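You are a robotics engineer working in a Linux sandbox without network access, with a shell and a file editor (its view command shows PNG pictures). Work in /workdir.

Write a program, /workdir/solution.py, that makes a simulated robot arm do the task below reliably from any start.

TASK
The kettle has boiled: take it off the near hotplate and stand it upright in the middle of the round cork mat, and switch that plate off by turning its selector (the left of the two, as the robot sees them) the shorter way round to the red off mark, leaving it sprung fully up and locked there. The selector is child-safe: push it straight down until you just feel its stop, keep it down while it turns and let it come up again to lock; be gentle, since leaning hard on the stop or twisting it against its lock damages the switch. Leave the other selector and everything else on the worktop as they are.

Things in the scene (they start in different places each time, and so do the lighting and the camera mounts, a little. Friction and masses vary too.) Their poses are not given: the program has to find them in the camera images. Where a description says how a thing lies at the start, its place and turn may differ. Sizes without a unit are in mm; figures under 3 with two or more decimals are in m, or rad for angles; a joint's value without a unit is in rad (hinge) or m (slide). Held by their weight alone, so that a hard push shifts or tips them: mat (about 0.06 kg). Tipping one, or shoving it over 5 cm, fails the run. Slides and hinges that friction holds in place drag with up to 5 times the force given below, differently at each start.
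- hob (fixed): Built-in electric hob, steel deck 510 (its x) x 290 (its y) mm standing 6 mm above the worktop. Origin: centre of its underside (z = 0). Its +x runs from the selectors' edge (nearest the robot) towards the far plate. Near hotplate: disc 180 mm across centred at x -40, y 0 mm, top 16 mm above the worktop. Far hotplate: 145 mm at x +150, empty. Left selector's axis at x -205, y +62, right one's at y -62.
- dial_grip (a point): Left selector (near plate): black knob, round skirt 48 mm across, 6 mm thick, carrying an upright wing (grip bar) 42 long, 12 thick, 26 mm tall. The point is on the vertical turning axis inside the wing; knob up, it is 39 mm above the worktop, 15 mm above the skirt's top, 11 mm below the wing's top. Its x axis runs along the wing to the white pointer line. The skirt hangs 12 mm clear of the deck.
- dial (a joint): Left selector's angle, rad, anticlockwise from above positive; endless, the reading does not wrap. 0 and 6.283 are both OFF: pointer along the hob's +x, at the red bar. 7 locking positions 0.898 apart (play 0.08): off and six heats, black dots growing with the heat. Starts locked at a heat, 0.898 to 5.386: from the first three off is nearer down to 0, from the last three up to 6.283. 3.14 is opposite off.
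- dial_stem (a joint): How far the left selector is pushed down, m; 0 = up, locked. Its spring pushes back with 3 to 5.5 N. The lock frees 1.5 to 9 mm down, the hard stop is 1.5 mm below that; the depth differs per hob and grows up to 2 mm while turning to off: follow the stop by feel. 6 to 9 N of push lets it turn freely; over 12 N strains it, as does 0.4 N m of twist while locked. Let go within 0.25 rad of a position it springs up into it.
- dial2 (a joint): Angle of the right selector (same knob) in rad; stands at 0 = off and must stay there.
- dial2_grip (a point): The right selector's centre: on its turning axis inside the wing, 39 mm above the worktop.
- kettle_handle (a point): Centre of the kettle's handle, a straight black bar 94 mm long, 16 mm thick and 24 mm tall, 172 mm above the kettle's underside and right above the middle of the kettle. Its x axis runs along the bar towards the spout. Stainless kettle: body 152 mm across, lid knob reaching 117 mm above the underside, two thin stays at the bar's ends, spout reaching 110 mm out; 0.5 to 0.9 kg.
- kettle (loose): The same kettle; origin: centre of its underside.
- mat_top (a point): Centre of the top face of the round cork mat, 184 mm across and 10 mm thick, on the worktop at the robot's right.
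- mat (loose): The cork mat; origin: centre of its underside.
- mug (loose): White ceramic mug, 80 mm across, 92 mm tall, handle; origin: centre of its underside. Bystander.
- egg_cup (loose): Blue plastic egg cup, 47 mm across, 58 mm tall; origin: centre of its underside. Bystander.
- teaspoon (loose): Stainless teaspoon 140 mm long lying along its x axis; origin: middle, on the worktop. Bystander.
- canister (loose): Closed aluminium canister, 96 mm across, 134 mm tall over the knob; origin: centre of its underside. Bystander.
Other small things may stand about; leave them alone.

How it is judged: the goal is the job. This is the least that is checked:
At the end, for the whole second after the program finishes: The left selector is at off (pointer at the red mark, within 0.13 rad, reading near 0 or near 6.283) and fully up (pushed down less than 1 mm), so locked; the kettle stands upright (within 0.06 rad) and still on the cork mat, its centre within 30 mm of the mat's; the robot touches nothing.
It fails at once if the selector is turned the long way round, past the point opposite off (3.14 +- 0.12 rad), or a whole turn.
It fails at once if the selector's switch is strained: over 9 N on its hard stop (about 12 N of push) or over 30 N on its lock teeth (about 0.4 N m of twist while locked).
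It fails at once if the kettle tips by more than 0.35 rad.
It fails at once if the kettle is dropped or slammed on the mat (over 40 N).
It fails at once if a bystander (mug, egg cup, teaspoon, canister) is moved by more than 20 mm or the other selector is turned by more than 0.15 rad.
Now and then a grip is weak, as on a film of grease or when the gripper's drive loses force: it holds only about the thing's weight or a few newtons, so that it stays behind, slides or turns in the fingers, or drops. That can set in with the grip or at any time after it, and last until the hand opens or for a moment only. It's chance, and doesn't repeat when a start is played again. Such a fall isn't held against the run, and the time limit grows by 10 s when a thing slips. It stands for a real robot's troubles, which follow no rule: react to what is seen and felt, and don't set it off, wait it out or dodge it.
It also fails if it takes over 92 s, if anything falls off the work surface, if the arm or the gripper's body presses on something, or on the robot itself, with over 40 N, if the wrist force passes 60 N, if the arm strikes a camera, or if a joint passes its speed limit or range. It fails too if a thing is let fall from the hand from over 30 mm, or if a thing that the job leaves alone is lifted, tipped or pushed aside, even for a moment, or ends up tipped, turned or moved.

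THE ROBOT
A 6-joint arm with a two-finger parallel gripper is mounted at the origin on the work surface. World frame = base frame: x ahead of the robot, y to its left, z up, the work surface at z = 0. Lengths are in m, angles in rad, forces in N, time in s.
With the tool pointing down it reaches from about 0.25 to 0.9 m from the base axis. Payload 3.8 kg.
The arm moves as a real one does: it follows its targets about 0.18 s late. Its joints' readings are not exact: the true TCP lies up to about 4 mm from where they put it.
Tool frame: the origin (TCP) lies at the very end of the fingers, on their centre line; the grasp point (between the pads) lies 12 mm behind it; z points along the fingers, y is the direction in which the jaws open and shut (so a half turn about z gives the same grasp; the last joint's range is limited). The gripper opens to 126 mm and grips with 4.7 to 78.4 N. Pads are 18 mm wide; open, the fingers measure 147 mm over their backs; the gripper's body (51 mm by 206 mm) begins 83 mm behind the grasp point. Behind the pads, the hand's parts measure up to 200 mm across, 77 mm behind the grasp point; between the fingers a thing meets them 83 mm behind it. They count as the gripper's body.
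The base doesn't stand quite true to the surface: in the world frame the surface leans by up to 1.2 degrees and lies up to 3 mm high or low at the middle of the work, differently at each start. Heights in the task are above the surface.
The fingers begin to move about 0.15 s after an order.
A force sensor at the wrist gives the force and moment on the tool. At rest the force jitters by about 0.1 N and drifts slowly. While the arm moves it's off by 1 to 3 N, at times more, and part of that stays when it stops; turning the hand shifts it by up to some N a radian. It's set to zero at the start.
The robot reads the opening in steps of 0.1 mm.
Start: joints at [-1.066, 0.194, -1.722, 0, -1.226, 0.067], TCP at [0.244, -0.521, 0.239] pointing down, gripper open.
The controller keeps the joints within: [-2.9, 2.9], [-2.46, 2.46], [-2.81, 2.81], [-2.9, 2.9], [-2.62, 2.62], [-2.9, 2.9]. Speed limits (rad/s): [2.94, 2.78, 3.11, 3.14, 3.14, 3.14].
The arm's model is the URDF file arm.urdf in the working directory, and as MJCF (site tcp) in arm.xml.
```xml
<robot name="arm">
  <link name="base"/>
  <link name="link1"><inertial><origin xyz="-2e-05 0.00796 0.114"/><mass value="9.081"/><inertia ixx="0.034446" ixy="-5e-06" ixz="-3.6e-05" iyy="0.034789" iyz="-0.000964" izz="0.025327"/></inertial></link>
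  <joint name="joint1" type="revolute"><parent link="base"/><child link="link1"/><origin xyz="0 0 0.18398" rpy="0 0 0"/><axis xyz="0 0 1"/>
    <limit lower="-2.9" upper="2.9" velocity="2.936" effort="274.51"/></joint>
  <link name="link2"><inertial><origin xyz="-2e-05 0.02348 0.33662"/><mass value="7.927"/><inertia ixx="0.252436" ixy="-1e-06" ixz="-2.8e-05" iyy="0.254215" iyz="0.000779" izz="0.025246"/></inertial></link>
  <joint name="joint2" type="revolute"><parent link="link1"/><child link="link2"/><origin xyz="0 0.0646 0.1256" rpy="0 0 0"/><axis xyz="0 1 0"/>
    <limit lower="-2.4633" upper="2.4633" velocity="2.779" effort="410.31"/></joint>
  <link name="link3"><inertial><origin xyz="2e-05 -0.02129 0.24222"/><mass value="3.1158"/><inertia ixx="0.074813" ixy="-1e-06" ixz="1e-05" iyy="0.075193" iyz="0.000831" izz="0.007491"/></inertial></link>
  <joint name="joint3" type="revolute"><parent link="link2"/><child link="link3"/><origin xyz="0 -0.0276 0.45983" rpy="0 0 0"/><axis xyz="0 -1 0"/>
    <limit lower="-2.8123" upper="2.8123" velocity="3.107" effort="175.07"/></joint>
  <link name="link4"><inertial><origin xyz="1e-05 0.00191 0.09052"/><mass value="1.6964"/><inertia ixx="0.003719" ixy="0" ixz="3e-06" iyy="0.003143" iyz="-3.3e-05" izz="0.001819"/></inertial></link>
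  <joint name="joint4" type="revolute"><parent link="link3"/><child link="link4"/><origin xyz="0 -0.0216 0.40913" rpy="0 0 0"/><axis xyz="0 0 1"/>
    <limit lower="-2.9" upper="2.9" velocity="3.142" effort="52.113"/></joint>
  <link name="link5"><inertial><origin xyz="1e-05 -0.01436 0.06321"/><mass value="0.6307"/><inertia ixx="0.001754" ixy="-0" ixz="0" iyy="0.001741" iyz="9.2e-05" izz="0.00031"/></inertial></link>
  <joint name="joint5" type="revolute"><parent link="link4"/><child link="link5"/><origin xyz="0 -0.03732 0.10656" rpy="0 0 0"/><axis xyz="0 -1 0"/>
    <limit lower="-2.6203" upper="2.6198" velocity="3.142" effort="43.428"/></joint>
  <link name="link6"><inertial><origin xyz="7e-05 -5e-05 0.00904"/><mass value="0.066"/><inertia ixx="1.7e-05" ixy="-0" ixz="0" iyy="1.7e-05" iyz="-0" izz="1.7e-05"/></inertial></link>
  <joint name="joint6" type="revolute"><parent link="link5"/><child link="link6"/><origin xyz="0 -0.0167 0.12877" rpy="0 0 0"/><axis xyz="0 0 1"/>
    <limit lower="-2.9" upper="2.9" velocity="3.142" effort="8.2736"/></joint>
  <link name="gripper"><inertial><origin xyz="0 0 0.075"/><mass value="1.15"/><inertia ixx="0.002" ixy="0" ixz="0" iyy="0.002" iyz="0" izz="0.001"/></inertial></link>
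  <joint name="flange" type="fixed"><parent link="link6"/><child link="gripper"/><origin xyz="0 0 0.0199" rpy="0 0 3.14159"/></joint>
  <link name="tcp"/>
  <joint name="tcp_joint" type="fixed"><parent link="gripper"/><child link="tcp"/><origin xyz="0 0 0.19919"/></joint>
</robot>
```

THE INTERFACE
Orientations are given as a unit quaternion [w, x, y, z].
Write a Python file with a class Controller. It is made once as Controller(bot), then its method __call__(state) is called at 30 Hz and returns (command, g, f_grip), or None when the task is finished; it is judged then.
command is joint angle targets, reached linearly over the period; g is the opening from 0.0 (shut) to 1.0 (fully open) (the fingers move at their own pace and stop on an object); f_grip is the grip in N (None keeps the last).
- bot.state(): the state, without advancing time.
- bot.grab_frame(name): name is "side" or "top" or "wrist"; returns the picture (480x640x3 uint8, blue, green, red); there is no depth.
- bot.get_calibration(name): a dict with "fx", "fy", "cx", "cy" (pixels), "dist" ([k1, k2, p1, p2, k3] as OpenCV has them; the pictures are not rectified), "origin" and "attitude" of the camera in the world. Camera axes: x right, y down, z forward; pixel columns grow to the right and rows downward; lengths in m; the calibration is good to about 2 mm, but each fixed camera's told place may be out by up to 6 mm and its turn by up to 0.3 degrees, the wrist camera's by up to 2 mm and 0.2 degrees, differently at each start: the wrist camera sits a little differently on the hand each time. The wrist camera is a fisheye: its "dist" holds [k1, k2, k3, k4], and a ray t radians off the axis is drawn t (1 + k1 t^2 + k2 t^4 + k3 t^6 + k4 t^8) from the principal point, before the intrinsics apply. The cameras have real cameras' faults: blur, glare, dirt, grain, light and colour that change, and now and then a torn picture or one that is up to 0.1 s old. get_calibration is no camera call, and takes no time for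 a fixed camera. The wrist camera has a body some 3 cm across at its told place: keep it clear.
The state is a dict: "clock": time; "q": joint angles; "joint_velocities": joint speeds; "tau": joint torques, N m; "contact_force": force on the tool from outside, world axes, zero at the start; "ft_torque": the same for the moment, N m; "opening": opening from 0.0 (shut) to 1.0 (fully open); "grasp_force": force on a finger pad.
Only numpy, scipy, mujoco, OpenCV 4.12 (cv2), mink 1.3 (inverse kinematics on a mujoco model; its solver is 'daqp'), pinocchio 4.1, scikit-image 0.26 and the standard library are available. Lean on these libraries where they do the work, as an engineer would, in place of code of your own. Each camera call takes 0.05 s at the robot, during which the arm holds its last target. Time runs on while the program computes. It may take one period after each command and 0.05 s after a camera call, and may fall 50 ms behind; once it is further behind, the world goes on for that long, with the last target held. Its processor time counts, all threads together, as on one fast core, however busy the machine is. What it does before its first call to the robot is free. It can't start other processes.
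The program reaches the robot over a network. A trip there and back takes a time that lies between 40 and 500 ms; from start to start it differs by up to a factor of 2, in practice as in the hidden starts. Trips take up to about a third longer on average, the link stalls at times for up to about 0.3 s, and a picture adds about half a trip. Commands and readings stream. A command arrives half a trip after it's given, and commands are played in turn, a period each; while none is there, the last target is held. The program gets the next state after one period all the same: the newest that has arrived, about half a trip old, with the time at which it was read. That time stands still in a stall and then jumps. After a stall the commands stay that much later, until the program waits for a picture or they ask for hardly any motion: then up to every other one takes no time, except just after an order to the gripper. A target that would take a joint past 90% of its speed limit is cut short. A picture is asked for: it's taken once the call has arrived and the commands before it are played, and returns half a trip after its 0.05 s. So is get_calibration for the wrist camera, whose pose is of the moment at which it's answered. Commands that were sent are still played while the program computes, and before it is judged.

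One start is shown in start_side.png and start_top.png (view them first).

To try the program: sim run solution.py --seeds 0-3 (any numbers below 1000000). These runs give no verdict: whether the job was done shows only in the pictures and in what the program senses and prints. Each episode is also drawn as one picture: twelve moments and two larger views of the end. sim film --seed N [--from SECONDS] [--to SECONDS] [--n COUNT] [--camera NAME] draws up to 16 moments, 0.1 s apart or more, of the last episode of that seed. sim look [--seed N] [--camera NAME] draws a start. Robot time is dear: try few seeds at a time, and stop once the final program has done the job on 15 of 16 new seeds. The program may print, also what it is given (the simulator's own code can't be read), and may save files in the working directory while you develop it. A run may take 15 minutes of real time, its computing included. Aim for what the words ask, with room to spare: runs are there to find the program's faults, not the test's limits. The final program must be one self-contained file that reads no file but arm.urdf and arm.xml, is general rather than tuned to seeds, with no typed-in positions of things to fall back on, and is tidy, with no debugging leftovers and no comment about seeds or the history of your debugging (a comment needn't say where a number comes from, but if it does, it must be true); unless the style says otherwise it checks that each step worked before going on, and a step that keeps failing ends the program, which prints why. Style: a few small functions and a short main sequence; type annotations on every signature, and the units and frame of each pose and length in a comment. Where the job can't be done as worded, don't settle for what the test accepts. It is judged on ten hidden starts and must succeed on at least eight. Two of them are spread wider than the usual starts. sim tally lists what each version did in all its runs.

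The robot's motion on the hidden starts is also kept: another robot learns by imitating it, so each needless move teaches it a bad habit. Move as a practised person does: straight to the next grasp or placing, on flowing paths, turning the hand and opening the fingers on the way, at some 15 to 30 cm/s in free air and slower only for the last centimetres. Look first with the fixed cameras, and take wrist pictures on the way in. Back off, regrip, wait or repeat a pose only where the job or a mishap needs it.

View /workdir/start_side.png

View /workdir/start_top.png

```bash
cd /workdir; ls -la; cat arm.xml; sim --help; nproc; python -V
```

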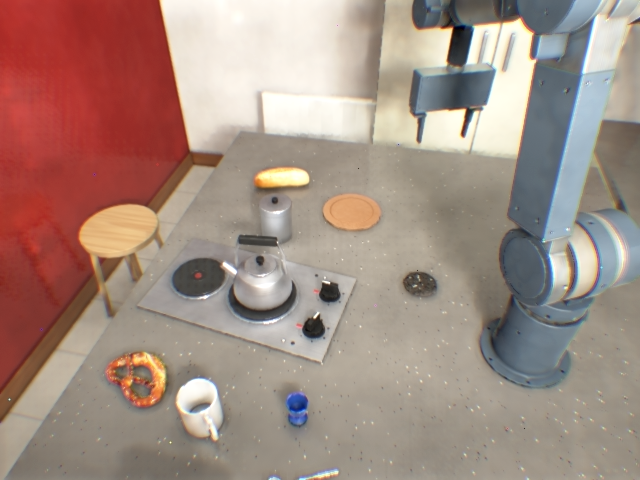

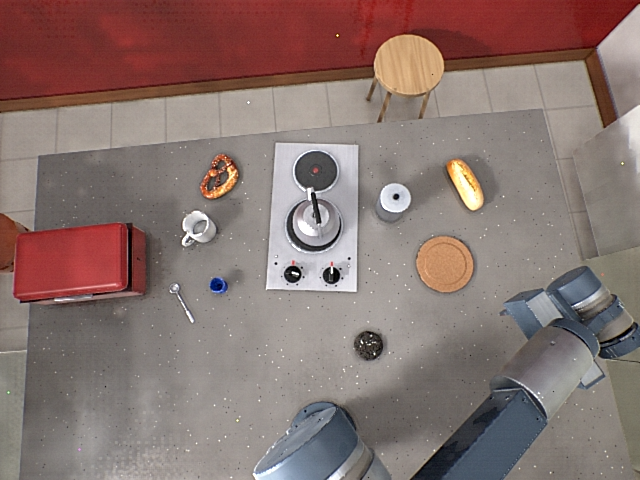

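```text
total 808
drwxr-xr-x  3 agent agent   4096 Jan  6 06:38 .
drwxr-xr-x 23 root  root    4096 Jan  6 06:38 ..
-rw-r--r--  1 agent agent   3054 Jan  1  1970 arm.urdf
-rw-r--r--  1 agent agent   2088 Jan  1  1970 arm.xml
drwxr-xr-x  2 agent agent   4096 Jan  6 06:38 pics
-rw-r--r--  1 agent agent 356032 Jan  1  1970 start_side.png
-rw-r--r--  1 agent agent 448359 Jan  1  1970 start_top.png
<mujoco model="arm">
  <compiler angle="radian" eulerseq="XYZ"/>
  <worldbody>
    <body name="link1" pos="0 0 0.18398" euler="0 0 0">
      <joint name="joint1" axis="0 0 1" range="-2.9 2.9" armature="11.5"/>
      <inertial pos="-2e-05 0.00796 0.114" mass="9.081" fullinertia="0.034446 0.034789 0.025327 -5e-06 -3.6e-05 -0.000964"/>
      <body name="link2" pos="0 0.0646 0.1256" euler="0 0 0">
        <joint name="joint2" axis="0 1 0" range="-2.4633 2.4633" armature="19.7"/>
        <inertial pos="-2e-05 0.02348 0.33662" mass="7.927" fullinertia="0.252436 0.254215 0.025246 -1e-06 -2.8e-05 0.000779"/>
        <body name="link3" pos="0 -0.0276 0.45983" euler="0 0 0">
          <joint name="joint3" axis="0 -1 0" range="-2.8123 2.8123" armature="6.49"/>
          <inertial pos="2e-05 -0.02129 0.24222" mass="3.1158" fullinertia="0.074813 0.075193 0.007491 -1e-06 1e-05 0.000831"/>
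          <body name="link4" pos="0 -0.0216 0.40913" euler="0 0 0">
            <joint name="joint4" axis="0 0 1" range="-2.9 2.9" armature="0.256"/>
            <inertial pos="1e-05 0.00191 0.09052" mass="1.6964" fullinertia="0.003719 0.003143 0.001819 0 3e-06 -3.3e-05"/>
            <body name="link5" pos="0 -0.03732 0.10656" euler="0 0 0">
              <joint name="joint5" axis="0 -1 0" range="-2.6203 2.6198" armature="0.24"/>
              <inertial pos="1e-05 -0.01436 0.06321" mass="0.6307" fullinertia="0.001754 0.001741 0.00031 -0 0 9.2e-05"/>
              <body name="link6" pos="0 -0.0167 0.12877" euler="0 0 0">
                <joint name="joint6" axis="0 0 1" range="-2.9 2.9" armature="0.0208"/>
                <inertial pos="7e-05 -5e-05 0.00904" mass="0.066" fullinertia="1.7e-05 1.7e-05 1.7e-05 -0 0 -0"/>
                <body name="gripper" pos="0 0 0.0199" euler="0 0 3.14159">
                  <inertial pos="0 0 0.075" mass="1.15" diaginertia="0.002 0.002 0.001"/>
                  <site name="tcp" pos="0 0 0.19919"/>
                </body>
              </body>
            </body>
          </body>
        </body>
      </body>
    </body>
  </worldbody>
</mujoco>usage: sim [-h] {run,look,film,tally} ...

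positional arguments:
  {run,look,film,tally}

options:
  -h, --help            show this help message and exit
4
Python 3.13.15
```

```bash
cd /workdir; for c in run look film tally; do sim $c --help; done; ls pics; sim tally
```

```text
usage: sim run [-h] [--seeds SEEDS] [--film] program

positional arguments:
  program

options:
  -h, --help     show this help message and exit
  --seeds SEEDS
  --film
usage: sim look [-h] [--seed SEED] [--camera CAMERA]

options:
  -h, --help       show this help message and exit
  --seed SEED
  --camera CAMERA
usage: sim film [-h] [--seed SEED] [--from START] [--to STOP] [--n N]
                [--camera CAMERA]

options:
  -h, --help       show this help message and exit
  --seed SEED
  --from START
  --to STOP
  --n N
  --camera CAMERA
usage: sim tally [-h] [program]

positional arguments:
  program

options:
  -h, --help  show this help message and exit
no runs yet
```

```bash
cd /workdir; mkdir -p data; cat > cap.py <<'E'
import numpy as np, cv2, pickle, time, os
class Controller:
    def __init__(s, bot):
        s.bot=bot
        d={}
        st=bot.state(); print(st)
        for n in ['top','side','wrist']:
            d[n]=bot.grab_frame(n); d[n+'_cal']=bot.get_calibration(n); print(n,d[n+'_cal'],bot.state()['clock'])
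        d['state']=bot.state()
        k=len(os.listdir('/workdir/data'))
        pickle.dump(d,open(f'/workdir/data/cap{k}.pkl','wb'))
    def __call__(s,state): return None
E
time sim run cap.py --seeds 0-1; ls data pics; sim look --seed 2 --camera wrist; sim look --seed 2; sim tally
```

```text
seed 0: ran (2.19 s)
  peaks (forces smoothed over 0.04 s; joint_speed as a share of its limit): {'wrist_N': 0.03, 'joint_speed': 0.0}
  printed:
    {'clock': 0.0, 'q': array([-1.06579762e+00,  1.94214013e-01, -1.72382751e+00,  7.70040231e-05,
           -1.22570274e+00,  6.71935038e-02]), 'joint_velocities': array([ 0.00112302, -0.00077731, -0.00232013, -0.00123812, -0.00274974,
           -0.00036891]), 'tau': array([-2.17098952e-01, -5.08526135e+01,  2.35639721e+01, -9.26280874e-01,
            1.44747587e-02,  1.60106686e-02]), 'contact_force': array([0., 0., 0.]), 'ft_torque': array([-6.12561329e-05, -8.61893360e-04,  5.21368257e-04]), 'grasp_force': 0.0, 'opening': 0.9999048826886494}
    top {'fx': 392.82, 'fy': 392.22, 'cx': 321.86, 'cy': 243.25, 'dist': array([-0.05363,  0.0599 ,  0.00045,  0.00134, -0.0205 ]), 'origin': array([ 0.3190057 , -0.06313897,  1.24974635]), 'attitude': array([ 0.07723508, -0.69371585,  0.71268904, -0.06976671])} 0.1833
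    side {'fx': 471.7, 'fy': 471.7, 'cx': 305.7, 'cy': 263.4, 'dist': array([-0.0166,  0.    ,  0.    ,  0.    ,  0.    ]), 'origin': array([0.32746169, 0.75580235, 0.90599044]), 'attitude': array([ 0.0516383 , -0.13363875,  0.90645684, -0.39725329])} 0.425
    wrist {'fx': 247.50400000000002, 'fy': 247.604, 'cx': 319.03200000000004, 'cy': 242.93200000000002, 'dist': array([-0.02034, -0.0004 , -0.00025, -0.00034]), 'origin': array([ 0.27752956, -0.59296612,  0.41622946]), 'attitude': array([-0.02954132, -0.21470864,  0.96726754,  0.1319887 ])} 0.825
seed 1: ran (2.29 s)
  peaks (forces smoothed over 0.04 s; joint_speed as a share of its limit): {'wrist_N': 0.02, 'joint_speed': 0.0}
  printed:
    {'clock': 0.0, 'q': array([-1.06580880e+00,  1.94218968e-01, -1.72383015e+00,  6.92273925e-05,
           -1.22570113e+00,  6.72014214e-02]), 'joint_velocities': array([-4.70862004e-04,  4.16329621e-04, -2.37219890e-03,  3.55568528e-05,
            2.82429633e-03,  1.98158423e-03]), 'tau': array([ 5.18712658e-01, -5.10773811e+01,  2.35508037e+01, -8.63372947e-01,
            5.02107486e-02,  3.73063961e-02]), 'contact_force': array([0., 0., 0.]), 'ft_torque': array([0.00998983, 0.00665951, 0.00376428]), 'grasp_force': 0.0, 'opening': 0.9999048826886494}
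    top {'fx': 392.82, 'fy': 392.22, 'cx': 321.86, 'cy': 243.25, 'dist': array([-0.05363,  0.0599 ,  0.00045,  0.00134, -0.0205 ]), 'origin': array([ 0.32211076, -0.03726132,  1.27199997]), 'attitude': array([ 0.07194251, -0.6889785 ,  0.71786253, -0.06932746])} 0.2
    side {'fx': 471.7, 'fy': 471.7, 'cx': 305.7, 'cy': 263.4, 'dist': array([-0.0166,  0.    ,  0.    ,  0.    ,  0.    ]), 'origin': array([0.34179065, 0.78116401, 0.91123133]), 'attitude': array([ 0.05053461, -0.11640619,  0.9087498 , -0.39757975])} 0.4917
    wrist {'fx': 247.50400000000002, 'fy': 247.604, 'cx': 319.03200000000004, 'cy': 242.93200000000002, 'dist': array([-0.02034, -0.0004 , -0.00025, -0.00034]), 'origin': array([ 0.27752155, -0.59297103,  0.41622815]), 'attitude': array([-0.02954261, -0.21470243,  0.96726895,  0.13198818])} 0.9167
2 run
data:
cap0.pkl
cap1.pkl

pics:
picture: /workdir/pics/look_1.png
picture: /workdir/pics/look_2.png
version 1, cap.py: 2 runs, on seeds 0-1; peak wrist force 0 N, highest fall 0 mm, largest shift of a thing to be left alone 0 mm
The program as it stands hasn't run.

real	0m5.026s
user	0m0.023s
sys	0m0.011s
```

View /workdir/pics/look_1.png

View /workdir/pics/look_2.png

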